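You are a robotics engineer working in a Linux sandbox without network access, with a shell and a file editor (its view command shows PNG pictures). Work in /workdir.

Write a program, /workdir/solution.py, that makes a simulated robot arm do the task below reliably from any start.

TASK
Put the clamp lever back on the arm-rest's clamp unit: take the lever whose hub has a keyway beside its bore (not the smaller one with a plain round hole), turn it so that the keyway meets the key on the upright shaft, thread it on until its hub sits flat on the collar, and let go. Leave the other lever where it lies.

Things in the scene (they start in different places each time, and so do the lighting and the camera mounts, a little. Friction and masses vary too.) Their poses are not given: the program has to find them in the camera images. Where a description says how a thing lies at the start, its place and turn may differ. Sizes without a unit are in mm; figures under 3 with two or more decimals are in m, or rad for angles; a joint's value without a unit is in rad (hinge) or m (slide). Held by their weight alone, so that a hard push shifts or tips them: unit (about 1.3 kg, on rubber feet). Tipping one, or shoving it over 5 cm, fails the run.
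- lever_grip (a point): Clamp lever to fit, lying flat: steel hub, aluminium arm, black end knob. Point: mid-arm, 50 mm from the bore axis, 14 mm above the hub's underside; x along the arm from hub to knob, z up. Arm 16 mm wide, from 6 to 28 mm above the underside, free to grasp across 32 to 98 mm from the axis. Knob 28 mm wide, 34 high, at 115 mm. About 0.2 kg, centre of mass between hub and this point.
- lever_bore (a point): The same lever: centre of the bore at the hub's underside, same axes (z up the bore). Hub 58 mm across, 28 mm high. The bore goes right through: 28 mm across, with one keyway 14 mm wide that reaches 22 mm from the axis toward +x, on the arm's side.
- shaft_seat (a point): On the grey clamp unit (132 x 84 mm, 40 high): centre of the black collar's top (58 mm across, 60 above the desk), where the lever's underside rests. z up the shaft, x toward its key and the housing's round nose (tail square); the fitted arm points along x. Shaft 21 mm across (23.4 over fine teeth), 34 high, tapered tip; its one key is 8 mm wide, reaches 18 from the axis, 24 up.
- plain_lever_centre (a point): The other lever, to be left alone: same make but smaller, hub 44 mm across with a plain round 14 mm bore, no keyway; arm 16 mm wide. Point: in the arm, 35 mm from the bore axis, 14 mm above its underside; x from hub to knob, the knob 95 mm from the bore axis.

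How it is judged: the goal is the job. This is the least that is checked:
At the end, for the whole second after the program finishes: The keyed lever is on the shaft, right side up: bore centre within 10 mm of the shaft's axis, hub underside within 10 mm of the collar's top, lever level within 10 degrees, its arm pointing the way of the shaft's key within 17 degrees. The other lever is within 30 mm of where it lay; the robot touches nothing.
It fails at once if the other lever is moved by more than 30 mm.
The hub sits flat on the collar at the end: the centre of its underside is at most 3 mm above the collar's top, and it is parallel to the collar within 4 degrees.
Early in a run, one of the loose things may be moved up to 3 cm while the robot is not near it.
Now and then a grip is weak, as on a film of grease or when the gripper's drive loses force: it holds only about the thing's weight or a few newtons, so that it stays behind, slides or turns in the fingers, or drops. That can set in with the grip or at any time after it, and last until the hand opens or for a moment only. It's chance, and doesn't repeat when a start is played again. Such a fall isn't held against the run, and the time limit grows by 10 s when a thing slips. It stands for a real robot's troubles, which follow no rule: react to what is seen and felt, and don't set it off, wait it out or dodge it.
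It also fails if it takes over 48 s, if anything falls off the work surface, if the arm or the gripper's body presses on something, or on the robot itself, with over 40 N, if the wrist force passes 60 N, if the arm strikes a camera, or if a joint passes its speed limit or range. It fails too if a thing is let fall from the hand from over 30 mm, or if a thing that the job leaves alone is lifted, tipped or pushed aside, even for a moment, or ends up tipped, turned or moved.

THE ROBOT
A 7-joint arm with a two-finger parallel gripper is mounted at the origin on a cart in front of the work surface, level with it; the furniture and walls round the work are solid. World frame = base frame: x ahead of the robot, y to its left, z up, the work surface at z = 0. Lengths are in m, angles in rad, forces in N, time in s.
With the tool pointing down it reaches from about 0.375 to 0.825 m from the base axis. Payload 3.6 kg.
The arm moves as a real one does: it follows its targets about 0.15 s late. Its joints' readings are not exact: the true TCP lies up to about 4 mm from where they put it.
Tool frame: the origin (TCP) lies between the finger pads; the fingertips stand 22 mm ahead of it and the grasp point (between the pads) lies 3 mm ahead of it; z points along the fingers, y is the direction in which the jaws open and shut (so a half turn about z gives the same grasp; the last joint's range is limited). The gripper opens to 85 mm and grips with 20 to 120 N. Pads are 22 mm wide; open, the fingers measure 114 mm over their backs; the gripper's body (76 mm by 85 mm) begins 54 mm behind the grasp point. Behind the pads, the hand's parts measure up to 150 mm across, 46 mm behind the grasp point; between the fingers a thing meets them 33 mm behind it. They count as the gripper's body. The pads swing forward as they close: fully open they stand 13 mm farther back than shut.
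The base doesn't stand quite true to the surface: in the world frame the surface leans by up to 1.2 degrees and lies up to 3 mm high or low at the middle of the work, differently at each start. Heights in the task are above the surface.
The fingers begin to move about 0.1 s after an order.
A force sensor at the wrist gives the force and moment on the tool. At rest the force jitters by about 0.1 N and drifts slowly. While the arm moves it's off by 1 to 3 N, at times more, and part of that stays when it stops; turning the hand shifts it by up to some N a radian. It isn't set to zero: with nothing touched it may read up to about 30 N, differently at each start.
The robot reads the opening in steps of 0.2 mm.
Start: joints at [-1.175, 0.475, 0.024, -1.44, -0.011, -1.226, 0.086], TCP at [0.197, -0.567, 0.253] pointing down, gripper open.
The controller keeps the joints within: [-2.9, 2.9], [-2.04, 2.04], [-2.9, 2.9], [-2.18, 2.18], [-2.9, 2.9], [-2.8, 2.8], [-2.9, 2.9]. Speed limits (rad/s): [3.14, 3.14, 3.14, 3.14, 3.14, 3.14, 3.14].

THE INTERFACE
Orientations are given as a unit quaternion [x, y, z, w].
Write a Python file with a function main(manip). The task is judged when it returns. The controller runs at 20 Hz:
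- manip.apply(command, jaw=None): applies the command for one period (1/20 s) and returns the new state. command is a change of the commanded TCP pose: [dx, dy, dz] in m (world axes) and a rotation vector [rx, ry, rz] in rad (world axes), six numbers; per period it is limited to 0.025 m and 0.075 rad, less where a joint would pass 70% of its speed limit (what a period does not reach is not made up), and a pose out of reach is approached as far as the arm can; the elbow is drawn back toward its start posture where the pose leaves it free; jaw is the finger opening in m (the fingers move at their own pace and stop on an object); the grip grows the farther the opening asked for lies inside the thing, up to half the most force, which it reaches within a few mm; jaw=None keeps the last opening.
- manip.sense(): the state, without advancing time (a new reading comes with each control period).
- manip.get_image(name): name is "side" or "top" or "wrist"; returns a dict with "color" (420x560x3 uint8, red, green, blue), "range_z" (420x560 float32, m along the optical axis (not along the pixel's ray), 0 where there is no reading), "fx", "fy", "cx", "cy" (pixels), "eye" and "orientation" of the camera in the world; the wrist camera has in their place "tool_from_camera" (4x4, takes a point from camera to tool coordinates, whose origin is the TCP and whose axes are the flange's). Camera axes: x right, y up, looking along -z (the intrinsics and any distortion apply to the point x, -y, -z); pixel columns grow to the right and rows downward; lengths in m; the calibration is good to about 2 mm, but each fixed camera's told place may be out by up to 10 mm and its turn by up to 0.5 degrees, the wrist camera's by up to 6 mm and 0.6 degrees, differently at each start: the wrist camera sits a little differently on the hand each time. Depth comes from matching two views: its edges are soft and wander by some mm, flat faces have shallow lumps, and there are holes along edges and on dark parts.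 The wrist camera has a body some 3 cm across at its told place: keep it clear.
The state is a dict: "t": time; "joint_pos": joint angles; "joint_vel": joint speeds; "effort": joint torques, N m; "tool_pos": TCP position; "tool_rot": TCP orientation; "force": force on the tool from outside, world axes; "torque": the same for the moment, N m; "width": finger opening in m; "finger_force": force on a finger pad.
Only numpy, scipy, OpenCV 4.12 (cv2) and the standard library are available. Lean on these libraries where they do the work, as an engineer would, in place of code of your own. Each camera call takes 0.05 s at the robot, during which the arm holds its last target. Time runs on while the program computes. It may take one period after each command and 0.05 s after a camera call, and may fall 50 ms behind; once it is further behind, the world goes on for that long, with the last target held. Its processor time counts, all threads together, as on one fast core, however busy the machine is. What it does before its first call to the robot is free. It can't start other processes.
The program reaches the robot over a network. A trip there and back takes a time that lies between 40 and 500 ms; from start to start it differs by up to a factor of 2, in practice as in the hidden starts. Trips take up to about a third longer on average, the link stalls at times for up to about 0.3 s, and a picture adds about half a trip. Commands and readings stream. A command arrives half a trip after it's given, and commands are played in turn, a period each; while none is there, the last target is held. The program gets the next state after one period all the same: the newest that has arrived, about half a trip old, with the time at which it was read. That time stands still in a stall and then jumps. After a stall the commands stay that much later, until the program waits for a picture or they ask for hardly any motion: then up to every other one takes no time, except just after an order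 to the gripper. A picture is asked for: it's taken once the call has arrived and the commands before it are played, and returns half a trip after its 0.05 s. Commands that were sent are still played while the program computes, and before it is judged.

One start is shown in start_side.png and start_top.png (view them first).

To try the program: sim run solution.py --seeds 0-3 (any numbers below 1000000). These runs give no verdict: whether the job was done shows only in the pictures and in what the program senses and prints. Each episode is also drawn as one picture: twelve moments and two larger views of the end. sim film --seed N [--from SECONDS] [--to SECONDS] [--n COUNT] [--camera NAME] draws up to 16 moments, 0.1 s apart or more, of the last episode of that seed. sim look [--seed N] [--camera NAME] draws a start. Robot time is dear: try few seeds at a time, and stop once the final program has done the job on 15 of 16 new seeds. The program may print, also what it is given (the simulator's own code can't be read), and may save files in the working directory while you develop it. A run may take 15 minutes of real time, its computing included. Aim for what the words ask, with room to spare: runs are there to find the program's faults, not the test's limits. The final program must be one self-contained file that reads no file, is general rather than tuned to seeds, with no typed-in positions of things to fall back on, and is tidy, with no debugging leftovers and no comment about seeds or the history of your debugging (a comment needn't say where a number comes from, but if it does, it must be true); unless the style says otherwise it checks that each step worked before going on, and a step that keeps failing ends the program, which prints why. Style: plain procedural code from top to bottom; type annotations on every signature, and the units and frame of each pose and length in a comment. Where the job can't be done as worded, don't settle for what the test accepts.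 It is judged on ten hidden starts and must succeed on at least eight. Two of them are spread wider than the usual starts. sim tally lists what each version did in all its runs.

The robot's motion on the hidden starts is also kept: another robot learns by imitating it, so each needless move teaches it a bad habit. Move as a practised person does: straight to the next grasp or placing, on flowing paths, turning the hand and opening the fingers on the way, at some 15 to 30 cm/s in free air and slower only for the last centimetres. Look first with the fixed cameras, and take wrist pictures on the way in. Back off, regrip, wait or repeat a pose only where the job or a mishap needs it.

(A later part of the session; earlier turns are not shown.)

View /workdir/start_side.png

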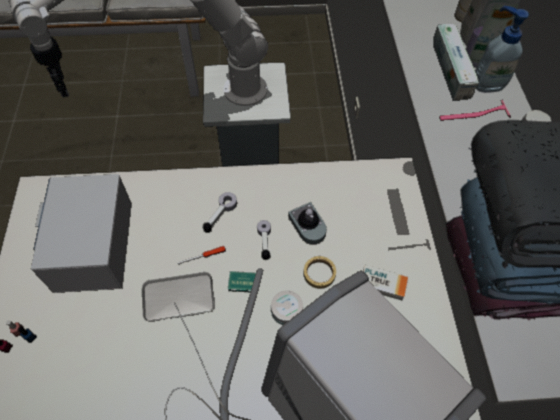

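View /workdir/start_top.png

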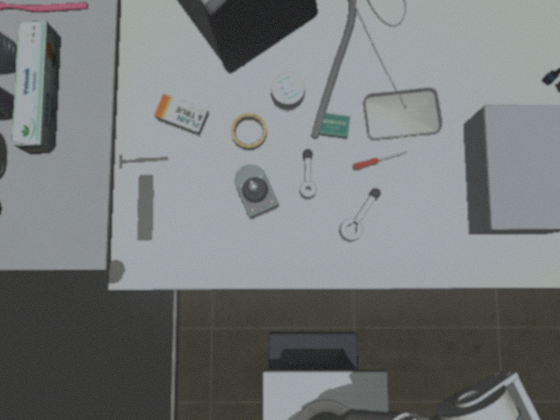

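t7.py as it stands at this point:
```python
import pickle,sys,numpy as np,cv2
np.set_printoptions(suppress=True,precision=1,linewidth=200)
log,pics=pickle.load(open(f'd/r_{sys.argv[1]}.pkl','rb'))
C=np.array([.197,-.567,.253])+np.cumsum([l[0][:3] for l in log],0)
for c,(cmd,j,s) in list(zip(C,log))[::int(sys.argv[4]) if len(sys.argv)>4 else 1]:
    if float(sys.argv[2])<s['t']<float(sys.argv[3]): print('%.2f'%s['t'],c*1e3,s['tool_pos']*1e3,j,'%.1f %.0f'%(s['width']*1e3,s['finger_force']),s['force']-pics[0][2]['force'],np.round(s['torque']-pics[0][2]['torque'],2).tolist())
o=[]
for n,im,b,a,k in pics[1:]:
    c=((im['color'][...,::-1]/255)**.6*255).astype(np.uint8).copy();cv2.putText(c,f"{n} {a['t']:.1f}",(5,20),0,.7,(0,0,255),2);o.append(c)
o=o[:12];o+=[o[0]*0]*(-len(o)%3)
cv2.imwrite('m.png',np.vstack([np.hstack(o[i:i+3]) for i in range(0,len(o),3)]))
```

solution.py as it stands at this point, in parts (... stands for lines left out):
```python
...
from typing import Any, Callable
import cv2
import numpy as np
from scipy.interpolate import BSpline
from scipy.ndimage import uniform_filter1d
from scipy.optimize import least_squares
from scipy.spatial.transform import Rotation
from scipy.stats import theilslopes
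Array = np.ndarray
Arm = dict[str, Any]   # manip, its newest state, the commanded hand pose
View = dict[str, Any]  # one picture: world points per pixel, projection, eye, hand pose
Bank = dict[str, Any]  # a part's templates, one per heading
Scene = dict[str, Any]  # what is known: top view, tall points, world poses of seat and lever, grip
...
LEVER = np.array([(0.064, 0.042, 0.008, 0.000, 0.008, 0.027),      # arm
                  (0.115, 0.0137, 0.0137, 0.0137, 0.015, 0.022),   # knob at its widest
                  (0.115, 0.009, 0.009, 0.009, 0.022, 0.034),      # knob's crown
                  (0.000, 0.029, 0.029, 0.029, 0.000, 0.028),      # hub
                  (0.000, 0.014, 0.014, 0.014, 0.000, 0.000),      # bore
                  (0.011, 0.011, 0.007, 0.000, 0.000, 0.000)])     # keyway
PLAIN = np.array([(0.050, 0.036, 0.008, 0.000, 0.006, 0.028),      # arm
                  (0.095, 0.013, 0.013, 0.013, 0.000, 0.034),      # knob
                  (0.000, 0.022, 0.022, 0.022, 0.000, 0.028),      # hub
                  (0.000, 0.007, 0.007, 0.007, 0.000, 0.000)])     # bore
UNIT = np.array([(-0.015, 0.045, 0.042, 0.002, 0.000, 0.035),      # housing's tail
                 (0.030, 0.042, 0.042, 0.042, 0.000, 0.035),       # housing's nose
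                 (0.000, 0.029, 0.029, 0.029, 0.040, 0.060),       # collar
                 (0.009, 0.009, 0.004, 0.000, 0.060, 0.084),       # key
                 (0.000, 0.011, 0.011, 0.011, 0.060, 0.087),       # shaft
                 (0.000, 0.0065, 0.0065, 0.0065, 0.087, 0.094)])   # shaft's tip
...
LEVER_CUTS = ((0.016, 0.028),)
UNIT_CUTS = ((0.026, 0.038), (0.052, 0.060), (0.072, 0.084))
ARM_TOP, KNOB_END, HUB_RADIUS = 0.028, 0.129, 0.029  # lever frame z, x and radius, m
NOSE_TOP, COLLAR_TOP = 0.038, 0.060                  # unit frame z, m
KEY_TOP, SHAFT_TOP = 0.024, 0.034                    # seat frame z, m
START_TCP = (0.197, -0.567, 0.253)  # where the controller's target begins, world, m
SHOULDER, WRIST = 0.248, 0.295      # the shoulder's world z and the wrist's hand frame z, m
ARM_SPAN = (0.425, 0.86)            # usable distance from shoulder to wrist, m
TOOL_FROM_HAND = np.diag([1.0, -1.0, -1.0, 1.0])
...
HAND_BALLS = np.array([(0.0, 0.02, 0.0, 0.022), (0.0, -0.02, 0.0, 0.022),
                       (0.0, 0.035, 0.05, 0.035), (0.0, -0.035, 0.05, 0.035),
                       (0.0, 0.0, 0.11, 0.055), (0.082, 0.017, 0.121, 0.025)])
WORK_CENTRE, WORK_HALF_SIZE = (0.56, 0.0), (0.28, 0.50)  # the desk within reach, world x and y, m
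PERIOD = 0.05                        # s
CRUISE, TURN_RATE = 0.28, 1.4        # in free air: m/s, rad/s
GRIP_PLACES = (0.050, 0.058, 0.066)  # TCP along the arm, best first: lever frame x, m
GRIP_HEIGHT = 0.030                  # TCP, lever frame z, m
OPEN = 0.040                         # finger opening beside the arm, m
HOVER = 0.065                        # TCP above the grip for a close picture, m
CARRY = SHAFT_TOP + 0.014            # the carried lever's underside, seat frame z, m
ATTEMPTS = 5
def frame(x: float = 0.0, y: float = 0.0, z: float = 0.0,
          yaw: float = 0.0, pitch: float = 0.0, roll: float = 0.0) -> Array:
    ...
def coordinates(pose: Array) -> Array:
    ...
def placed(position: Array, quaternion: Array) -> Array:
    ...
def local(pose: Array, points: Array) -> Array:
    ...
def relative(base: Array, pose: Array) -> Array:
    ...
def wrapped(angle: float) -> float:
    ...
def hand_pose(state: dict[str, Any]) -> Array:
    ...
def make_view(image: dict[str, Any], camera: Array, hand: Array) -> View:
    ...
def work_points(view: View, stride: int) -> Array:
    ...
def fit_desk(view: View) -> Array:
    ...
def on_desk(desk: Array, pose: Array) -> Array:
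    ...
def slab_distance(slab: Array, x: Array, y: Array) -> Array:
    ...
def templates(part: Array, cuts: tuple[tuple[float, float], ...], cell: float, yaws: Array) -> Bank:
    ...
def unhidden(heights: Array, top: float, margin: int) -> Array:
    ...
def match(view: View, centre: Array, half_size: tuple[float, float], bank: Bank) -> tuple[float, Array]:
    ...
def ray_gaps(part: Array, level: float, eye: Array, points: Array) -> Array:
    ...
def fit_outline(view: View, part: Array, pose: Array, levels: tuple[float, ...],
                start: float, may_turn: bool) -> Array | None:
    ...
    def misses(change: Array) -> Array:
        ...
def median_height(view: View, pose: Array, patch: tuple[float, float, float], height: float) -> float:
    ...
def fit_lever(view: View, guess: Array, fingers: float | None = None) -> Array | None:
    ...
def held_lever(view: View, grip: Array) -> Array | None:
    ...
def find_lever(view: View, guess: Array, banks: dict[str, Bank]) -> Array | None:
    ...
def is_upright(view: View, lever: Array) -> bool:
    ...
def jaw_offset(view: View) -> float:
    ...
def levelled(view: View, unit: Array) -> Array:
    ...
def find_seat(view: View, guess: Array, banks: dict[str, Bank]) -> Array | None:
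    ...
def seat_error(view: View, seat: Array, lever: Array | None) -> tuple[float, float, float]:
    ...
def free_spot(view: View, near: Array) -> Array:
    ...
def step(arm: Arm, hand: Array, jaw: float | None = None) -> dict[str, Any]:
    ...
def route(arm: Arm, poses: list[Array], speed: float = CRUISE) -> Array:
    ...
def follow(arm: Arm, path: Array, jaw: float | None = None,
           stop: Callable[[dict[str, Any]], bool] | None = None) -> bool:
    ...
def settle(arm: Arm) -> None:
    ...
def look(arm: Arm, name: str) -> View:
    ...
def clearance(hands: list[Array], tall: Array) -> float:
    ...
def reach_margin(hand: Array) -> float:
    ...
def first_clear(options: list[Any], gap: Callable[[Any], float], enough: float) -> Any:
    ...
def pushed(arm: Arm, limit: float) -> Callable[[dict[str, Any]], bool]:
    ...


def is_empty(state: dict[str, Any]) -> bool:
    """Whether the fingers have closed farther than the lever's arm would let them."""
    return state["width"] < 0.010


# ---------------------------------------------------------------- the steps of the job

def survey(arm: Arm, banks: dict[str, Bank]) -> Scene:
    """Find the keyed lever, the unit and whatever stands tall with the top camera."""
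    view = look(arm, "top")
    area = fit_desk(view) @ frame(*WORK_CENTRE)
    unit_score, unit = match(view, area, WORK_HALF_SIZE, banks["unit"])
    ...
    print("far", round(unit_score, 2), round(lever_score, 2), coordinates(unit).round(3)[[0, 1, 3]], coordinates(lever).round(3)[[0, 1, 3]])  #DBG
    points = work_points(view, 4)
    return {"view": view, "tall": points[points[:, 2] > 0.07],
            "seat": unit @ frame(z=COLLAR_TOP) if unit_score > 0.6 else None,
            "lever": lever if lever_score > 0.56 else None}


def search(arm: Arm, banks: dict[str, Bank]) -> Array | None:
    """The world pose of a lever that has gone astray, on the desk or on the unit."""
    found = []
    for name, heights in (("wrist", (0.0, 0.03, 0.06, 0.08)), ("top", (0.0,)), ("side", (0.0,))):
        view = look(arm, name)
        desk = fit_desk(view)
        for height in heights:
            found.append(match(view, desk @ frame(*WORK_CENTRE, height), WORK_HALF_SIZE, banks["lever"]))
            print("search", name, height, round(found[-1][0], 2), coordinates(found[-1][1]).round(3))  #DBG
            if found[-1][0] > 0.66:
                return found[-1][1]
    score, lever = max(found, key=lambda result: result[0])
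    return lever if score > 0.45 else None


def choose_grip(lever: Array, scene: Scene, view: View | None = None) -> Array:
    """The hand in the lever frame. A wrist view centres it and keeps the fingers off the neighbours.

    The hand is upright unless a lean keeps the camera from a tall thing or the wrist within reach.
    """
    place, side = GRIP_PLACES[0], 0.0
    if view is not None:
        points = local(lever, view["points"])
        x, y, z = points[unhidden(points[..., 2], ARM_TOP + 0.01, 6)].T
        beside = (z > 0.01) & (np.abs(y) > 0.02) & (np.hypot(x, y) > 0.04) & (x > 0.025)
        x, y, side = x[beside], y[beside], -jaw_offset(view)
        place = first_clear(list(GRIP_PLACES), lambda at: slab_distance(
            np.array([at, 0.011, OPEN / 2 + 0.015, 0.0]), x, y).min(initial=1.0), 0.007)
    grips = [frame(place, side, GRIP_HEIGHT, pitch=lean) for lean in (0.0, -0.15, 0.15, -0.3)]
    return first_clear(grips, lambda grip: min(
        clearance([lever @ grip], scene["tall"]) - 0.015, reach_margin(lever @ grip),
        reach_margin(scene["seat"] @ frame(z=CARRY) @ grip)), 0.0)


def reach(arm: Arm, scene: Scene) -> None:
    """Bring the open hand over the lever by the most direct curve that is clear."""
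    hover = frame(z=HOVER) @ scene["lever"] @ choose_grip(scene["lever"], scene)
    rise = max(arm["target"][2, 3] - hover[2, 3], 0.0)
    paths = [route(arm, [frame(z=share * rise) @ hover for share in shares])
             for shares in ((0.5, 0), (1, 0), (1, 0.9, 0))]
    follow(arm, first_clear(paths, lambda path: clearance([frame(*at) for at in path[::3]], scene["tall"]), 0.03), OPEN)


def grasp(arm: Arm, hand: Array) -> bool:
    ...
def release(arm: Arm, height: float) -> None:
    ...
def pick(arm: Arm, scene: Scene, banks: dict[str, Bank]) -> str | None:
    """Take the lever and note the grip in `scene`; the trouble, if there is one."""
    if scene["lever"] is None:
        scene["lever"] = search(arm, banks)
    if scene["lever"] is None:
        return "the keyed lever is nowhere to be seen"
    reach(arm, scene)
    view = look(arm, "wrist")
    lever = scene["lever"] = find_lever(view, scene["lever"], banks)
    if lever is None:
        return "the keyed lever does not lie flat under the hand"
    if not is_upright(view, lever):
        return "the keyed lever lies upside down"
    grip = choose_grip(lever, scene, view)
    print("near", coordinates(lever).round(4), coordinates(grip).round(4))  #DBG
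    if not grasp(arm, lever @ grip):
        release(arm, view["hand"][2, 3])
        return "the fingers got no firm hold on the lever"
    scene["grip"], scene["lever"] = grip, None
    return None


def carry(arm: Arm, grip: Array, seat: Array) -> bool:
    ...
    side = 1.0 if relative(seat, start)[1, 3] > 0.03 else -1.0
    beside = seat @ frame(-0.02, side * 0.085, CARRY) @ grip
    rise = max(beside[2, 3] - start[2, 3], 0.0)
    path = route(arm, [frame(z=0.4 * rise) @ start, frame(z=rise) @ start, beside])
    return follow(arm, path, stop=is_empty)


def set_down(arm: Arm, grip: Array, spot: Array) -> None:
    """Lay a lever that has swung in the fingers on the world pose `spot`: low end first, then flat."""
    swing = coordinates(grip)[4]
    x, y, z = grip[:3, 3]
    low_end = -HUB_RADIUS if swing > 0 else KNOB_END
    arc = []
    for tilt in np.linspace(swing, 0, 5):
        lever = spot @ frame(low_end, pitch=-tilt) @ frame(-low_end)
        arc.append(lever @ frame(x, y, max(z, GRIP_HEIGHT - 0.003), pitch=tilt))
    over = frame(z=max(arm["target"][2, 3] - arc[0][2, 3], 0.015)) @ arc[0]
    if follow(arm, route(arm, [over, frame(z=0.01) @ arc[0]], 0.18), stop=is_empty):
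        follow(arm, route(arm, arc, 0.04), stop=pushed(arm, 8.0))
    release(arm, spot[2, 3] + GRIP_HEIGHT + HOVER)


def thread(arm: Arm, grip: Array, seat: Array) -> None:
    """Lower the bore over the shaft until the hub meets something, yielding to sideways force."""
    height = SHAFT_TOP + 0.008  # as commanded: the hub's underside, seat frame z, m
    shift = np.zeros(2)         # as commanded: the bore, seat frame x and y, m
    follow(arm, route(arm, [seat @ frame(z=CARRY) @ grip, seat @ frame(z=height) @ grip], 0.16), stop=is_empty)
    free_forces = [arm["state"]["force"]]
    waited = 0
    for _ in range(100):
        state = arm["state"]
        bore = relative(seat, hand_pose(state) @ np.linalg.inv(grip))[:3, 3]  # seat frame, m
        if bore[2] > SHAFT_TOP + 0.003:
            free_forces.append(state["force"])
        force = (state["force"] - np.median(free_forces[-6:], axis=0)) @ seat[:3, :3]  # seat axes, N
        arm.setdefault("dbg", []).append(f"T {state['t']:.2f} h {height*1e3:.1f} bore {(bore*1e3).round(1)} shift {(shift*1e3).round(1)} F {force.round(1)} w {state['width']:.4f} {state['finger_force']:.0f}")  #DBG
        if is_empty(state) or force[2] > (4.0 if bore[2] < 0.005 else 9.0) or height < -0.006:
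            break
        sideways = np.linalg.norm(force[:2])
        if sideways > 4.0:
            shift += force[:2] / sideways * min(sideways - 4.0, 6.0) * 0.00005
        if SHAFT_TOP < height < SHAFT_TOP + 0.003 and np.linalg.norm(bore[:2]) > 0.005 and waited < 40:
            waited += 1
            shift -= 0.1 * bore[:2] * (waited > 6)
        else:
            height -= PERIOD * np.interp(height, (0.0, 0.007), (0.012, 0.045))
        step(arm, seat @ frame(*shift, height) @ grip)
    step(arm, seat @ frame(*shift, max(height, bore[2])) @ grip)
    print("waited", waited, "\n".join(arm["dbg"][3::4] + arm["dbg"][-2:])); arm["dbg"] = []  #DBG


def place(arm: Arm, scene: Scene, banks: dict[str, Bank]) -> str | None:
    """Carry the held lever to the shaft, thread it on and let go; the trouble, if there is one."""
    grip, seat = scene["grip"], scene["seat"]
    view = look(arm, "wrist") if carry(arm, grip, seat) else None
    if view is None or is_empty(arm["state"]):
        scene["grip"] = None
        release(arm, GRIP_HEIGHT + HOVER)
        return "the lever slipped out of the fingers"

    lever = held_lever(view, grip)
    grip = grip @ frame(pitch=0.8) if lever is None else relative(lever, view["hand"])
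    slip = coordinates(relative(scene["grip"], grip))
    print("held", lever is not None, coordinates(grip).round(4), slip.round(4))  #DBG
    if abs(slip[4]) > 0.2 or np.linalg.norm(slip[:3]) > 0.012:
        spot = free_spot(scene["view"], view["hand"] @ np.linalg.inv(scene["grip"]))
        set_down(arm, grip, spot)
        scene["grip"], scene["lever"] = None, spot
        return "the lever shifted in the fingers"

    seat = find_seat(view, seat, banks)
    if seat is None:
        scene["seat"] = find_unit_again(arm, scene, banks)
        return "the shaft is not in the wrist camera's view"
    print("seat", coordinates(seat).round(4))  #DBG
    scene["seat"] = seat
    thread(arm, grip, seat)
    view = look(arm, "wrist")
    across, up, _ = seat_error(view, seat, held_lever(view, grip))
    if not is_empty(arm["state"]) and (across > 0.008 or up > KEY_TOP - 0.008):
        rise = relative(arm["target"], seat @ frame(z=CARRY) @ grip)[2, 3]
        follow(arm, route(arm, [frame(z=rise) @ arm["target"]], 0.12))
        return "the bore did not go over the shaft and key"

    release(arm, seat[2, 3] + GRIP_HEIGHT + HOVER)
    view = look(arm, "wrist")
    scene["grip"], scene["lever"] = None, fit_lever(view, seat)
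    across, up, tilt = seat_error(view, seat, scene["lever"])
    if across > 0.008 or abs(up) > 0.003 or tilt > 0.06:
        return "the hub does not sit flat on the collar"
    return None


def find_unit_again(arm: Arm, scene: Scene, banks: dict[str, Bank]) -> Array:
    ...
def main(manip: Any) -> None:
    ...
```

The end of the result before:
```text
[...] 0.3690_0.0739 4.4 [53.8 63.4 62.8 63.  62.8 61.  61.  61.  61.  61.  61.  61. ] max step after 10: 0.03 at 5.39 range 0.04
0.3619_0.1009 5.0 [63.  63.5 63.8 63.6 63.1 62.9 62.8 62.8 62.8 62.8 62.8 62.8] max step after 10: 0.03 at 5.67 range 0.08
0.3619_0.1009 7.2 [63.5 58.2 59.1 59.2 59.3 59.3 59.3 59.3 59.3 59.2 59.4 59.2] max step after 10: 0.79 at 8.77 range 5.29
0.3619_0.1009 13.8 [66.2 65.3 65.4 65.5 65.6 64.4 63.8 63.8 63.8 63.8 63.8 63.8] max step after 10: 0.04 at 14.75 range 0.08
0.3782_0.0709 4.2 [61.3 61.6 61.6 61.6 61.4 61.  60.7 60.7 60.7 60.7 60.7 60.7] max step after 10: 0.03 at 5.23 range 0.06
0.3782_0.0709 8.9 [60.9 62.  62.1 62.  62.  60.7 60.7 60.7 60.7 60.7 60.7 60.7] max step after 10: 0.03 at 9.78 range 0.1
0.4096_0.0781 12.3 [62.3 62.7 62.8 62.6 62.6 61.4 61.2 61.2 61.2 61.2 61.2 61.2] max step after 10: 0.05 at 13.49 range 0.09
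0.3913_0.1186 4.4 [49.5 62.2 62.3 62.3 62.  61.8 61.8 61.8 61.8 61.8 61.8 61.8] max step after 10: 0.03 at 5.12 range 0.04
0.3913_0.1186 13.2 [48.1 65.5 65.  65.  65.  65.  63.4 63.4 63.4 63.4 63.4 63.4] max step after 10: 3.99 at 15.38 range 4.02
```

```bash
cd /workdir; python3 - <<'E'
s=open('src.py').read()
def rep(a,b):
    global s
    assert s.count(a)==1,a
    s=s.replace(a,b)
def block(a,b,new):
    global s
    i=s.index(a);j=s.index(b,i);s=s[:i]+new+s[j:]
block('def slipping','# ---------------------------------------------------------------- the steps','''def slipping(arm: Arm, lift: float = -np.inf) -> Callable[[dict[str, Any]], bool]:
    """A test for the grip slackening, or for the step in finger force when the lever moves in it.

    The force also steps as the lever leaves the desk, so steps count once the TCP has risen by `lift` (m).
    """
    steady, airborne = arm["state"]["finger_force"], arm["target"][2, 3] + lift

    def test(state: dict[str, Any]) -> bool:
        nonlocal steady, airborne
        if state["tool_pos"][2] < airborne:
            steady = state["finger_force"]
        else:
            airborne = -np.inf
        return not is_firm(state) or abs(state["finger_force"] - steady) > 1.2

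    return test


''')
rep("return follow(arm, path, stop=slipping(arm))","return follow(arm, path, stop=slipping(arm, 0.02))")
block('def search(','def choose_grip','''def search(arm: Arm, wrist: View, banks: dict[str, Bank]) -> Array | None:
    """The world pose of a lever gone astray, on the desk or the unit: in a wrist view, else in a fixed one."""
    found = []
    for name, heights in (("wrist", (0.0, 0.03, 0.06, 0.08)), ("top", (0.0,)), ("side", (0.0,))):
        view = wrist if name == "wrist" else look(arm, name)
        desk = fit_desk(view)
        for height in heights:
            found.append(match(view, desk @ frame(*WORK_CENTRE, height), WORK_HALF_SIZE, banks["lever"]))
            print("search", name, height, round(found[-1][0], 2), coordinates(found[-1][1]).round(3))  #DBG
            if found[-1][0] > 0.66:
                return found[-1][1]
    score, lever = max(found, key=lambda result: result[0])
    return lever if score > 0.45 else None


''')
rep('''    if scene["lever"] is None:
        scene["lever"] = search(arm, banks)
    if scene["lever"] is None:
        return "the keyed lever is nowhere to be seen"
    reach(arm, scene)
    view = look(arm, "wrist")
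''','''    view = None
    if scene["lever"] is None:
        view = look(arm, "wrist")
        scene["lever"] = search(arm, view, banks)
    if scene["lever"] is None:
        return "the keyed lever is nowhere to be seen"
    hover = frame(z=HOVER) @ scene["lever"] @ choose_grip(scene["lever"], scene)
    away = coordinates(relative(hover, arm["target"]))
    if np.linalg.norm(away[:3]) > 0.025 or abs(away[3]) > 0.2:
        reach(arm, hover, scene["tall"])
        view = None
    view = view or look(arm, "wrist")
''')
block('def reach(','def open_fingers','''def reach(arm: Arm, hover: Array, tall: Array) -> None:
    """Bring the hand to the world pose `hover` by the most direct clear curve, opening it on the way."""
    rise = max(arm["target"][2, 3] - hover[2, 3], 0.0)
    options = [[frame(z=share * rise) @ hover for share in shares] for shares in ((0.5, 0), (1, 0), (1, 0.9, 0))]
    if rise < 0.1:  # from low down the way may lead over the unit
        options.append([frame(z=0.08) @ arm["target"], frame(z=rise + 0.08) @ hover, hover])
    paths = [route(arm, poses) for poses in options]
    follow(arm, first_clear(paths, lambda path: clearance([frame(*at) for at in path[::3]], tall), 0.03), OPEN)


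''')
block('def set_down','def thread(','''def go_to_free_spot(arm: Arm, scene: Scene) -> Array:
    """Take a hanging lever over the things in its way to above bare desk; that spot's world pose."""
    spot = free_spot(scene["view"], scene["first lever"], arm["target"])
    print("spot", coordinates(spot).round(3))  #DBG
    if np.linalg.norm((scene["seat"] - arm["target"])[:2, 3]) < 0.08:
        rise_to(arm, scene["seat"][2, 3] + SHAFT_TOP + HANG)
    elif np.linalg.norm((spot - arm["target"])[:2, 3]) > 0.02:
        rise_to(arm, spot[2, 3] + HANG + 0.04)
    height = max(arm["target"][2, 3] - spot[2, 3], HANG)  # the TCP above the desk, m
    follow(arm, route(arm, [spot @ frame(z=height), spot @ frame(z=HANG)], 0.18), stop=is_empty)
    return spot


def set_down(arm: Arm, scene: Scene, desk: Array) -> None:
    """Lay a badly held lever on the desk and let go; one that is barely lifted goes straight back.

    Otherwise it may hang hub down by its full length. The hand lowers it in a light grip while moving
    toward the knob, so that the hub trails on the desk and the lever folds flat, right side up.
    """
    lifted = relative(desk, arm["target"])[2, 3] > 0.08
    spot = on_desk(desk, go_to_free_spot(arm, scene) if lifted else arm["target"])
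    ahead, height = 0.0, relative(spot, arm["target"])[2, 3]  # the TCP in the frame `spot`, m
    lean = relative(spot @ frame(z=height), arm["target"])
    rest = step(arm, arm["target"])["force"][2]
    for _ in range(100):
        push = arm["state"]["force"][2] - rest
        if is_empty(arm["state"]) or height < GRIP_HEIGHT + 0.003 or (height < 0.052 and push > 5.0):
            break
        drop = PERIOD * np.interp(height, (0.045, 0.06), (0.025, 0.06))
        ahead = min(ahead + lifted * drop * height / 0.11, 0.09)
        height -= drop * np.interp(push, (6.0, 15.0), (1.0, 0.0))
        step(arm, spot @ frame(ahead, 0, height) @ lean, LIGHT)
    open_fingers(arm)
    rise_to(arm, spot[2, 3] + GRIP_HEIGHT + HOVER)


def check_hold(arm: Arm, scene: Scene) -> str | None:
    """Take a wrist view into `scene`, measure the grip in it and give up a bad one; the trouble, if any."""
    settle(arm)
    if not is_loose(arm["state"]):
        view = scene["wrist"] = look(arm, "wrist")
    grip, scene["grip"] = scene["grip"], None
    if is_loose(arm["state"]):
        open_fingers(arm)
        rise_to(arm, GRIP_HEIGHT + HOVER)
        return "the lever slipped out of the fingers"
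    lever = held_lever(view, grip)
    if lever is not None and is_firm(arm["state"]):
        grip = relative(lever, view["hand"])
        x, _, z, _, pitch, _ = coordinates(grip)
        print("held", coordinates(grip).round(4))  #DBG
        if 0.04 < x < 0.078 and abs(z - GRIP_HEIGHT) < 0.008 and -0.4 < pitch < 0.25:
            scene["grip"] = grip
            return None
    set_down(arm, scene, fit_desk(view))
    return "the grip was weak or the lever had moved in it"


''')
s=s.replace("is_loose","is_empty")
rep('''    """Whether the fingers have closed farther than the lever's arm would let them."""
    return state["width"] < 0.010''','''    """Whether the fingers have closed farther than the lever's arm would let them."""
    return state["width"] < 0.010''')
rep('''    view = look(arm, "wrist")
    trouble = check_hold(arm, scene, view)
''','''    trouble = check_hold(arm, scene)
''')
rep('find_seat(view, scene["seat"], banks)','find_seat(scene["wrist"], scene["seat"], banks)')
s=s.replace('check_hold(arm, scene, look(arm, "wrist"))','check_hold(arm, scene)')
rep('''        if bore[2] > SHAFT_TOP + 0.003:
            free_forces.append(state["force"])
''','''        if bore[2] > SHAFT_TOP + 0.003:
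            if slips(state):
                break
            free_forces.append(state["force"])
''')
rep("step(arm, seat @ frame(*shift, max(height, bore[2])) @ grip)","step(arm, seat @ frame(*shift, max(height, bore[2])) @ grip)  # stop pressing")
open('src.py','w').write(s)
E
cat src.py wrap.txt > dev.py;  sim run dev.py --seeds 7-9,11,13-16 | grep -v '^    T \|drawn'
```

```text
seed 7: ran (13.28 s, 0.27 s of it while the program computed)
  peaks (forces smoothed over 0.04 s; joint_speed as a share of its limit): {'wrist_N': 11.67, 'joint_speed': 0.36}
  printed:
    far 0.93 0.77 [ 0.526  0.37  -0.489] [ 0.445 -0.33   0.768]
    near [ 0.437  -0.3374 -0.0062  0.7899 -0.0091  0.0059] [ 0.05   -0.0022  0.03    0.      0.      0.    ]
    held [ 0.0511 -0.0024  0.0298 -0.     -0.      0.    ]
    seat [ 0.5532  0.3751  0.0666 -0.3775  0.0013  0.0152]
    waited 0 T 8.96 h 35.2 bore [-2.5 -2.5 42.3] shift [0. 0.] F [-0.2  0.8 -0. ] w 0.0146 61
    offset [ 0.7  0.1  0.3 -0.3  0.6]
    offset [ 1.4 -1.   0.1  0.2  0.1]
    Done: the keyed lever sits flat on the collar.
    LOG 0.3866_0.0824
seed 8: ran (16.31 s, 0.33 s of it while the program computed)
  peaks (forces smoothed over 0.04 s; joint_speed as a share of its limit): {'wrist_N': 17.8, 'joint_speed': 0.4}
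  printed:
    far 0.95 0.77 [0.478 0.226 0.349] [ 0.605  0.085 -2.164]
    near [ 6.3030e-01  9.1000e-02  3.0000e-04 -2.1372e+00 -5.5000e-03 -9.4000e-03] [ 0.05   -0.0026  0.03    0.      0.      0.    ]
    Attempt 1, at 6.5 s: the lever slipped out of the fingers.
    search wrist 0.0 0.75 [ 6.300e-01  9.000e-02  1.000e-03 -2.164e+00 -7.000e-03 -1.000e-02]
    near [ 6.2800e-01  9.0600e-02  5.0000e-04 -2.1421e+00 -6.9000e-03 -9.8000e-03] [ 0.05   -0.0026  0.03    0.      0.      0.    ]
    held [ 0.0503 -0.0022  0.0311 -0.     -0.0027 -0.    ]
    seat [ 0.4784  0.2263  0.0614  0.3986  0.0111 -0.0043]
    waited 0 T 12.18 h 35.2 bore [-0.6  1.3 43.3] shift [0. 0.] F [-1.3  0.8  0.8] w 0.0144 62
    offset [ 0.2 -0.  -0.1  0.1  0.5]
    offset [ 0.7  0.5 -0.  -0.5 -0.1]
    Done: the keyed lever sits flat on the collar.
    LOG 0.3861_0.1016
seed 9: ran (12.06 s, 0.28 s of it while the program computed)
  peaks (forces smoothed over 0.04 s; joint_speed as a share of its limit): {'wrist_N': 9.87, 'joint_speed': 0.51}
  printed:
    far 0.93 0.81 [0.664 0.25  0.489] [ 0.625 -0.115  2.025]
    near [ 6.0500e-01 -1.0160e-01 -2.0000e-04  2.0246e+00 -8.5000e-03  1.4200e-02] [0.05   0.0015 0.03   0.     0.     0.    ]
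    held [ 0.0513  0.0018  0.0295  0.     -0.0085 -0.    ]
    seat [ 0.6622  0.2393  0.0568  0.3872  0.0099 -0.0068]
    waited 0 T 8.14 h 35.2 bore [ 0.4  0.6 42. ] shift [0. 0.] F [-0.5 -0.6  0.1] w 0.0146 61
    offset [ 0.2 -0.1  0.2  0.   0.3]
    offset [ 1.4 -0.5  0.3  0.2  0.4]
    Done: the keyed lever sits flat on the collar.
    LOG 0.3965_0.1021
seed 11: ran (12.53 s, 0.23 s of it while the program computed)
  peaks (forces smoothed over 0.04 s; joint_speed as a share of its limit): {'wrist_N': 17.65, 'joint_speed': 0.3}
  printed:
    far 0.95 0.76 [ 0.466  0.316 -0.628] [ 0.51   0.125 -1.885]
    near [ 5.3190e-01  1.0160e-01 -5.1000e-03 -1.9291e+00 -1.4700e-02  5.0000e-04] [0.05  0.001 0.03  0.    0.    0.   ]
    held [ 0.0511  0.0013  0.0308  0.     -0.0076 -0.    ]
    seat [ 0.4807  0.316   0.0531 -0.652  -0.0088 -0.0124]
    waited 1 T 8.38 h 35.2 bore [-3.5 -3.8 42.9] shift [0. 0.] F [-0.4 -0.2  0.3] w 0.0146 60
    offset [-0.2  0.3 -0.2 -0.2  0.7]
    offset [ 0.9  0.3  0.  -1.1  0.3]
    Done: the keyed lever sits flat on the collar.
    LOG 0.3658_0.1021
seed 13: ran (12.82 s, 0.28 s of it while the program computed)
  peaks (forces smoothed over 0.04 s; joint_speed as a share of its limit): {'wrist_N': 12.47, 'joint_speed': 0.26}
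  printed:
    far 0.93 0.74 [ 0.592  0.376 -0.349] [ 0.645 -0.175 -1.885]
    near [ 6.3940e-01 -1.8230e-01 -1.2000e-03 -1.9386e+00 -6.6000e-03 -1.6400e-02] [0.05   0.0022 0.03   0.     0.     0.    ]
    held [ 0.0509  0.003   0.0309  0.     -0.0016  0.    ]
    seat [ 0.5993  0.3471  0.0618 -0.3432  0.005  -0.0074]
    waited 0 T 8.72 h 35.2 bore [-3.2 -2.7 43.1] shift [0. 0.] F [ 0.2 -0.6  0.3] w 0.0144 62
    offset [0.1 0.1 0.3 0.1 0.5]
    offset [ 1.1  0.4  0.2 -0.6 -0. ]
    Done: the keyed lever sits flat on the collar.
    LOG 0.4173_0.0746
seed 14: ran (14.94 s, 0.32 s of it while the program computed)
  peaks (forces smoothed over 0.04 s; joint_speed as a share of its limit): {'wrist_N': 8.73, 'joint_speed': 0.18}
  printed:
    far 0.93 0.76 [0.64  0.226 0.489] [ 0.595 -0.075 -0.07 ]
    near [ 0.5983 -0.0856  0.0007 -0.1281 -0.0197 -0.0035] [0.05   0.0009 0.03   0.     0.     0.    ]
    Attempt 1, at 6.1 s: the lever slipped out of the fingers.
    search wrist 0.0 0.62 [ 0.6   -0.09   0.003 -0.07  -0.012 -0.005]
    search wrist 0.03 0.18 [ 0.635 -0.04   0.033  2.304  0.012 -0.004]
    search wrist 0.06 0.2 [ 6.590e-01 -8.500e-02  6.300e-02 -2.164e+00  1.000e-03  1.300e-02]
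    search wrist 0.08 0.22 [ 0.614 -0.135  0.083  0.489 -0.007 -0.011]
    search top 0.0 0.43 [ 0.465 -0.24   0.003 -0.489 -0.012 -0.003]
    search side 0.0 0.44 [ 0.61  -0.095  0.003 -0.07  -0.015 -0.011]
    near [ 0.5966 -0.0848  0.0026 -0.1474 -0.0104 -0.0044] [0.05   0.0009 0.03   0.     0.     0.    ]
    held [0.0506 0.0009 0.0318 0.     0.002  0.    ]
    seat [ 0.6345  0.2168  0.0599  0.5012 -0.0062 -0.0094]
    waited 0 T 11.07 h 35.2 bore [ 0.7  1.  42.7] shift [0. 0.] F [-0.2 -1.5 -0. ] w 0.0144 62
    offset [ 0.1  0.5  0.2 -0.4  0.5]
    offset [ 1.4  1.1 -0.3 -0.4 -0.1]
    Done: the keyed lever sits flat on the collar.
    LOG 0.3643_0.1042
seed 15: ran (11.79 s, 0.22 s of it while the program computed)
  peaks (forces smoothed over 0.04 s; joint_speed as a share of its limit): {'wrist_N': 8.08, 'joint_speed': 0.18}
  printed:
    far 0.93 0.72 [ 0.64   0.256 -0.628] [ 0.505  0.09  -1.047]
    near [ 5.013e-01  5.780e-02  2.000e-04 -9.897e-01  1.930e-02  1.410e-02] [ 0.05   -0.0057  0.03    0.      0.      0.    ]
    held [ 0.05   -0.0057  0.0302  0.      0.0011  0.    ]
    seat [ 0.6466  0.251   0.0644 -0.6342  0.0123  0.0159]
    waited 0 T 7.83 h 35.2 bore [-0.8 -3.1 42.3] shift [0. 0.] F [-0.1  0.3  0.2] w 0.0144 63
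    offset [ 0.1  0.4  0.  -0.2  0.3]
    offset [ 0.4  0.4 -0.5 -0.1 -0.3]
    Done: the keyed lever sits flat on the collar.
    LOG 0.3785_0.0578
seed 16: ran (11.85 s, 0.2 s of it while the program computed)
  peaks (forces smoothed over 0.04 s; joint_speed as a share of its limit): {'wrist_N': 14.77, 'joint_speed': 0.31}
  printed:
    far 0.95 0.81 [ 0.496  0.274 -0.209] [ 0.525 -0.195 -2.025]
    near [ 0.5344 -0.1881  0.0072 -2.0188 -0.0154 -0.0032] [ 0.05   -0.0015  0.03    0.      0.      0.    ]
    held [ 0.0508 -0.001   0.0312 -0.      0.0583  0.    ]
    Attempt 1, at 4.5 s: the grip faltered on the way.
    held [ 0.0508 -0.0011  0.0312  0.      0.0545  0.    ]
    seat [ 0.5028  0.2766  0.0635 -0.213   0.0041 -0.0144]
    waited 0 T 8.07 h 35.2 bore [-2.2 -0.9 42.1] shift [0. 0.] F [-0.  -0.   0.4] w 0.0142 65
    offset [ 0.   0.4 -0.2 -0.1  0.3]
    offset [ 0.7  0.5 -0.  -0.5 -0. ]
    Done: the keyed lever sits flat on the collar.
    LOG 0.3765_0.1013
8 run
```

```bash
cd /workdir; python3 t7.py 0.3765_0.1013 3.5 4.7; python3 t7.py 0.3643_0.1042 4.2 8 2; python3 t7.py 0.3861_0.1016 4.6 6.6 2
```

View /workdir/m.png

```text
3.54 [ 511.6 -232.1   37.9] [ 511.4 -232.    44.7] 0.0 40.1 0 [-1.   0.7 -0.2] [0.1, -0.02, -0.07]
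3.59 [ 511.6 -232.1   37.9] [ 511.5 -231.8   42.2] 0.0 40.1 0 [-1.7  0.5  0.1] [0.12, -0.01, -0.07]
3.64 [ 511.6 -232.1   37.9] [ 511.6 -231.7   40.5] 0.0 40.1 0 [-2.2  0.  -0.1] [0.09, 0.01, -0.06]
3.69 [ 511.6 -232.1   37.9] [ 511.7 -231.7   39.5] 0.0 36.5 0 [-2.1  0.3 -0.2] [0.09, -0.02, -0.07]
3.74 [ 511.6 -232.1   37.9] [ 511.9 -231.6   39. ] 0.0 29.3 0 [-1.6  0.4  0. ] [0.11, -0.02, -0.07]
3.79 [ 511.6 -232.1   37.9] [ 511.9 -231.6   38.7] 0.0 21.6 0 [-1.6  0.1  0.2] [0.09, -0.02, -0.06]
3.84 [ 511.6 -232.1   37.9] [ 512.  -231.6   38.8] 0.0 14.6 49 [-0.8  1.6 10.1] [0.39, -0.07, -0.09]
3.89 [ 511.6 -232.1   39.9] [ 512.2 -231.7   38.8] None 14.4 65 [-1.4  1.4 13. ] [0.27, -0.09, -0.07]
3.94 [ 511.6 -232.1   43.8] [ 512.2 -231.7   38.8] None 14.4 64 [-1.5  1.2  9. ] [0.22, -0.07, -0.06]
3.99 [ 511.6 -232.1   49.7] [ 512.2 -231.7   38.8] None 14.4 64 [-1.6  1.1  8.2] [0.19, -0.09, -0.06]
4.04 [ 511.6 -232.1   57.5] [ 512.2 -231.7   38.8] None 14.4 64 [-0.8  0.6  7.2] [0.11, -0.24, -0.06]
4.09 [ 511.6 -232.1   67.3] [ 511.  -231.1   39.1] None 14.8 52 [-1.6  0.9 -2.8] [0.04, -0.07, -0.09]
4.14 [ 511.6 -232.1   79. ] [ 509.4 -230.4   41.7] None 15.1 34 [-1.7 -0.1 -2.5] [0.09, -0.09, -0.09]
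4.19 [ 511.6 -232.1   79. ] [ 508.3 -230.1   46.9] None 14.2 65 [-1.8 -1.1 -2.5] [0.05, 0.02, -0.06]
4.24 [ 511.6 -232.1   79. ] [ 508.  -229.8   54.8] None 14.2 65 [-3.3  0.9 -1.6] [0.02, 0.06, -0.07]
4.29 [ 511.6 -232.1   79. ] [ 508.7 -230.1   63.1] None 14.2 65 [-2.1  0.5 -1. ] [0.04, 0.04, -0.05]
4.34 [ 511.6 -232.1   79. ] [ 510.  -230.6   69.3] None 14.2 65 [-1.2  0.6 -0.5] [0.02, 0.03, -0.06]
4.39 [ 511.6 -232.1   79. ] [ 511.4 -231.1   73.2] None 14.2 65 [-2.7  0.6 -1.4] [0.03, 0.02, -0.06]
4.59 [ 511.6 -232.1   81. ] [ 511.5 -231.2   77.9] None 14.2 65 [-1.8 -0.1 -2.4] [0.0, 0.02, -0.06]
4.64 [ 511.6 -232.1   85. ] [ 511.5 -231.2   78.2] None 14.2 65 [-2.3  0.1 -2.2] [0.02, 0.02, -0.07]
4.69 [ 511.6 -232.1   90.9] [ 511.5 -231.2   78.7] None 14.2 65 [-1.9 -0.1 -2.7] [-0.01, 0.03, -0.07]
4.24 [647.4 -90.8  36.5] [648.6 -86.5  57.2] 0.04 40.1 0 [-0.8  0.4  0.8] [-0.01, -0.01, -0.12]
4.34 [647.4 -90.9  32.5] [647.8 -90.2  46.9] 0.04 40.1 0 [ 0.8  1.3 -1.8] [-0.03, -0.01, -0.13]
4.44 [647.4 -90.9  31.6] [647.  -94.6  39.2] 0.0 40.1 0 [ 1.   1.  -1.3] [-0.04, -0.03, -0.14]
4.54 [647.4 -90.9  31.6] [646.2 -95.3  34.6] 0.0 40.1 0 [ 0.  -0.4 -0.3] [-0.06, -0.01, -0.12]
4.64 [647.4 -90.9  31.6] [647.3 -90.8  32.6] 0.0 30.5 0 [ 0.5  0.5 -0.9] [-0.0, -0.03, -0.14]
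4.74 [647.4 -90.9  31.6] [647.1 -88.4  32. ] 0.0 15.7 22 [-0.3  0.5 14.2] [-0.07, -0.08, 0.16]
4.84 [647.4 -90.9  33.6] [647.5 -88.   32.1] None 14.6 63 [0.6 0.6 7. ] [-0.0, -0.01, -0.12]
4.94 [647.4 -90.9  43.2] [647.5 -88.1  32.1] None 14.6 62 [0.3 1.2 5. ] [0.01, -0.06, -0.14]
5.04 [647.4 -90.9  60.6] [646.6 -88.3  32.5] None 15.7 10 [ 0.5  0.3 -1.7] [-0.01, -0.08, -0.14]
5.14 [647.4 -90.9  60.6] [645.  -89.2  38.9] None 15.9 6 [ 1.3  0.4 -1.7] [0.03, -0.02, -0.15]
5.24 [647.4 -90.9  60.6] [646.1 -91.2  51.8] None 14.4 0 [ 0.9 -1.   1. ] [-0.02, -0.04, -0.12]
5.34 [647.4 -90.9  60.6] [646.6 -92.9  57.6] 0.04 0.4 0 [ 0.3 -0.9 -0.5] [-0.07, -0.02, -0.13]
5.44 [647.4 -90.9  60.6] [646.5 -92.2  59.3] 0.04 0.0 0 [-0.5 -0.9 -0.3] [0.0, -0.02, -0.14]
5.54 [647.4 -90.9  60.6] [646.8 -91.4  60. ] 0.04 9.5 0 [ 0.5 -0.3 -0.2] [-0.03, -0.03, -0.12]
5.64 [647.4 -90.9  60.6] [647.1 -91.   60.4] 0.04 24.6 0 [ 0.5 -0.1 -0.6] [-0.02, -0.01, -0.12]
5.74 [647.4 -90.9  64.3] [647.3 -90.7  60.8] None 39.0 0 [ 0.4  0.  -0.3] [-0.02, -0.02, -0.13]
5.84 [647.4 -90.9  72.9] [647.2 -90.6  61.3] None 40.1 0 [ 0.2 -0.4 -0.7] [-0.01, -0.02, -0.14]
5.94 [647.4 -90.9  82.7] [647.1 -90.5  64.8] None 40.1 0 [-1.3  0.2 -0.5] [-0.01, -0.02, -0.14]
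6.04 [647.4 -90.9  91.3] [647.4 -90.6  72.3] None 40.1 0 [ 0.4 -0.8 -0.1] [-0.01, -0.03, -0.13]
6.14 [647.4 -90.9  95. ] [647.7 -90.6  81.5] None 40.1 0 [ 0.  -0.1 -1. ] [-0.01, -0.02, -0.12]
6.24 [647.4 -90.9  95. ] [647.9 -90.7  89.4] None 40.1 0 [ 1.   0.7 -0.1] [-0.02, -0.02, -0.13]
6.88 [647.2 -91.   92.6] [647.5 -90.6  95.2] 0.04 40.1 0 [ 0.2  0.1 -0.3] [-0.02, -0.02, -0.12]
6.98 [647. -91.  87.] [647.4 -90.7  95.2] 0.04 40.1 0 [-0.   0.4 -0.2] [-0.02, -0.01, -0.13]
7.08 [646.6 -91.   78.1] [647.9 -90.8  95.3] 0.04 40.1 0 [-0.1  0.  -0.1] [-0.02, -0.0, -0.13]
7.18 [646.2 -91.1  66.9] [649.2 -90.9  91.6] 0.04 40.1 0 [ 0.9 -1.1  0.3] [-0.03, -0.01, -0.11]
7.28 [646.  -91.1  55.6] [649.6 -91.   82.8] 0.04 40.1 0 [ 0.4 -1.3  0.8] [-0.01, -0.03, -0.14]
7.38 [645.9 -91.1  45.2] [648.1 -90.9  70.9] 0.04 40.1 0 [0.3 0.3 0.5] [-0.01, -0.03, -0.13]
7.48 [645.9 -91.1  37.9] [647.1 -90.8  59. ] 0.04 40.1 0 [0.  0.3 1.2] [-0.01, -0.02, -0.13]
7.58 [645.9 -91.1  33.9] [646.5 -90.8  48.4] 0.04 40.1 0 [ 0.5  0.5 -1. ] [-0.02, -0.02, -0.12]
7.68 [645.9 -91.1  33.1] [646.2 -90.8  40.6] 0.0 40.1 0 [ 0.2  0.3 -0.4] [-0.02, -0.02, -0.12]
7.78 [645.9 -91.1  33.1] [646.  -90.8  36. ] 0.0 40.1 0 [ 0.1 -0.   0. ] [-0.02, -0.03, -0.13]
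7.88 [645.9 -91.1  33.1] [646.1 -90.8  34.3] 0.0 30.5 0 [0.1 0.3 0.2] [-0.0, -0.02, -0.12]
7.98 [645.9 -91.1  33.1] [646.1 -90.9  33.8] 0.0 15.5 14 [ 1.6  1.  11. ] [0.06, -0.04, 0.08]
4.67 [601.6  50.2  30.6] [600.4  50.1  44.2] 0.04 40.1 0 [-1.1  3.9  0.8] [-0.08, -0.12, 0.05]
4.77 [601.6  50.2  30.6] [601.5  50.4  37.2] 0.0 40.1 0 [-1.2  3.1 -0.6] [-0.06, -0.11, 0.07]
4.87 [601.6  50.2  30.6] [602.2  50.6  33.3] 0.0 40.1 0 [-0.9  3.2  0.5] [-0.05, -0.11, 0.07]
4.97 [601.6  50.2  30.6] [602.5  50.4  31.9] 0.0 28.0 0 [-1.6  2.8  0.3] [-0.07, -0.12, 0.06]
5.07 [601.6  50.2  30.6] [602.5  49.9  31.9] 0.0 14.4 62 [-2.4  3.7  1.7] [-0.05, -0.12, 0.06]
5.17 [601.6  50.2  36.5] [602.7  49.9  31.8] None 14.4 63 [-1.5  2.8  4.3] [-0.11, -0.16, 0.06]
5.27 [601.6  50.2  50.3] [602.7  50.   31.8] None 14.4 63 [-1.3  2.8  3.8] [-0.13, -0.2, 0.11]
5.37 [601.6  50.2  60.2] [600.6  50.   32.1] None 15.9 4 [-1.9  2.2 -2. ] [-0.08, -0.17, 0.06]
5.47 [601.6  50.2  60.2] [599.7  49.8  41.4] None 15.9 2 [-1.5  2.8 -1.6] [-0.05, -0.07, 0.07]
5.57 [601.6  50.2  60.2] [600.8  49.9  53.3] None 9.1 0 [-1.9  2.9  1. ] [-0.09, -0.1, 0.08]
5.67 [601.6  50.2  60.2] [602.1  50.5  57.9] 0.04 0.0 0 [-1.8  2.3 -0.4] [-0.07, -0.14, 0.07]
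5.77 [601.6  50.2  60.2] [601.7  50.8  59.2] 0.04 0.0 0 [-1.4  2.7 -0.3] [-0.07, -0.09, 0.06]
5.87 [601.6  50.2  60.2] [601.6  50.7  59.8] 0.04 12.1 0 [-1.4  2.7  0.1] [-0.07, -0.11, 0.07]
5.97 [601.6  50.2  60.2] [601.7  50.6  60. ] 0.04 27.1 0 [-1.3  2.4  0.1] [-0.06, -0.11, 0.06]
6.07 [601.6  50.2  63.9] [601.7  50.6  60.2] None 39.6 0 [-1.6  2.4 -0. ] [-0.07, -0.12, 0.06]
6.17 [601.6  50.2  72.6] [601.6  50.5  60.5] None 40.1 0 [-1.1  2.7 -0.2] [-0.08, -0.11, 0.07]
6.27 [601.6  50.2  82.6] [601.5  50.5  62.9] None 40.1 0 [-1.8  3.2 -0.3] [-0.08, -0.11, 0.07]
6.37 [601.6  50.2  91.3] [601.6  50.5  69.2] None 40.1 0 [-0.5  3.3 -0.6] [-0.09, -0.1, 0.07]
6.47 [601.6  50.2  95. ] [601.8  50.5  78.2] None 40.1 0 [-2.2  3.1  0.4] [-0.07, -0.1, 0.06]
6.57 [601.6  50.2  95. ] [602.1  50.5  87. ] None 40.1 0 [-0.9  2.8  0.3] [-0.07, -0.1, 0.07]
```

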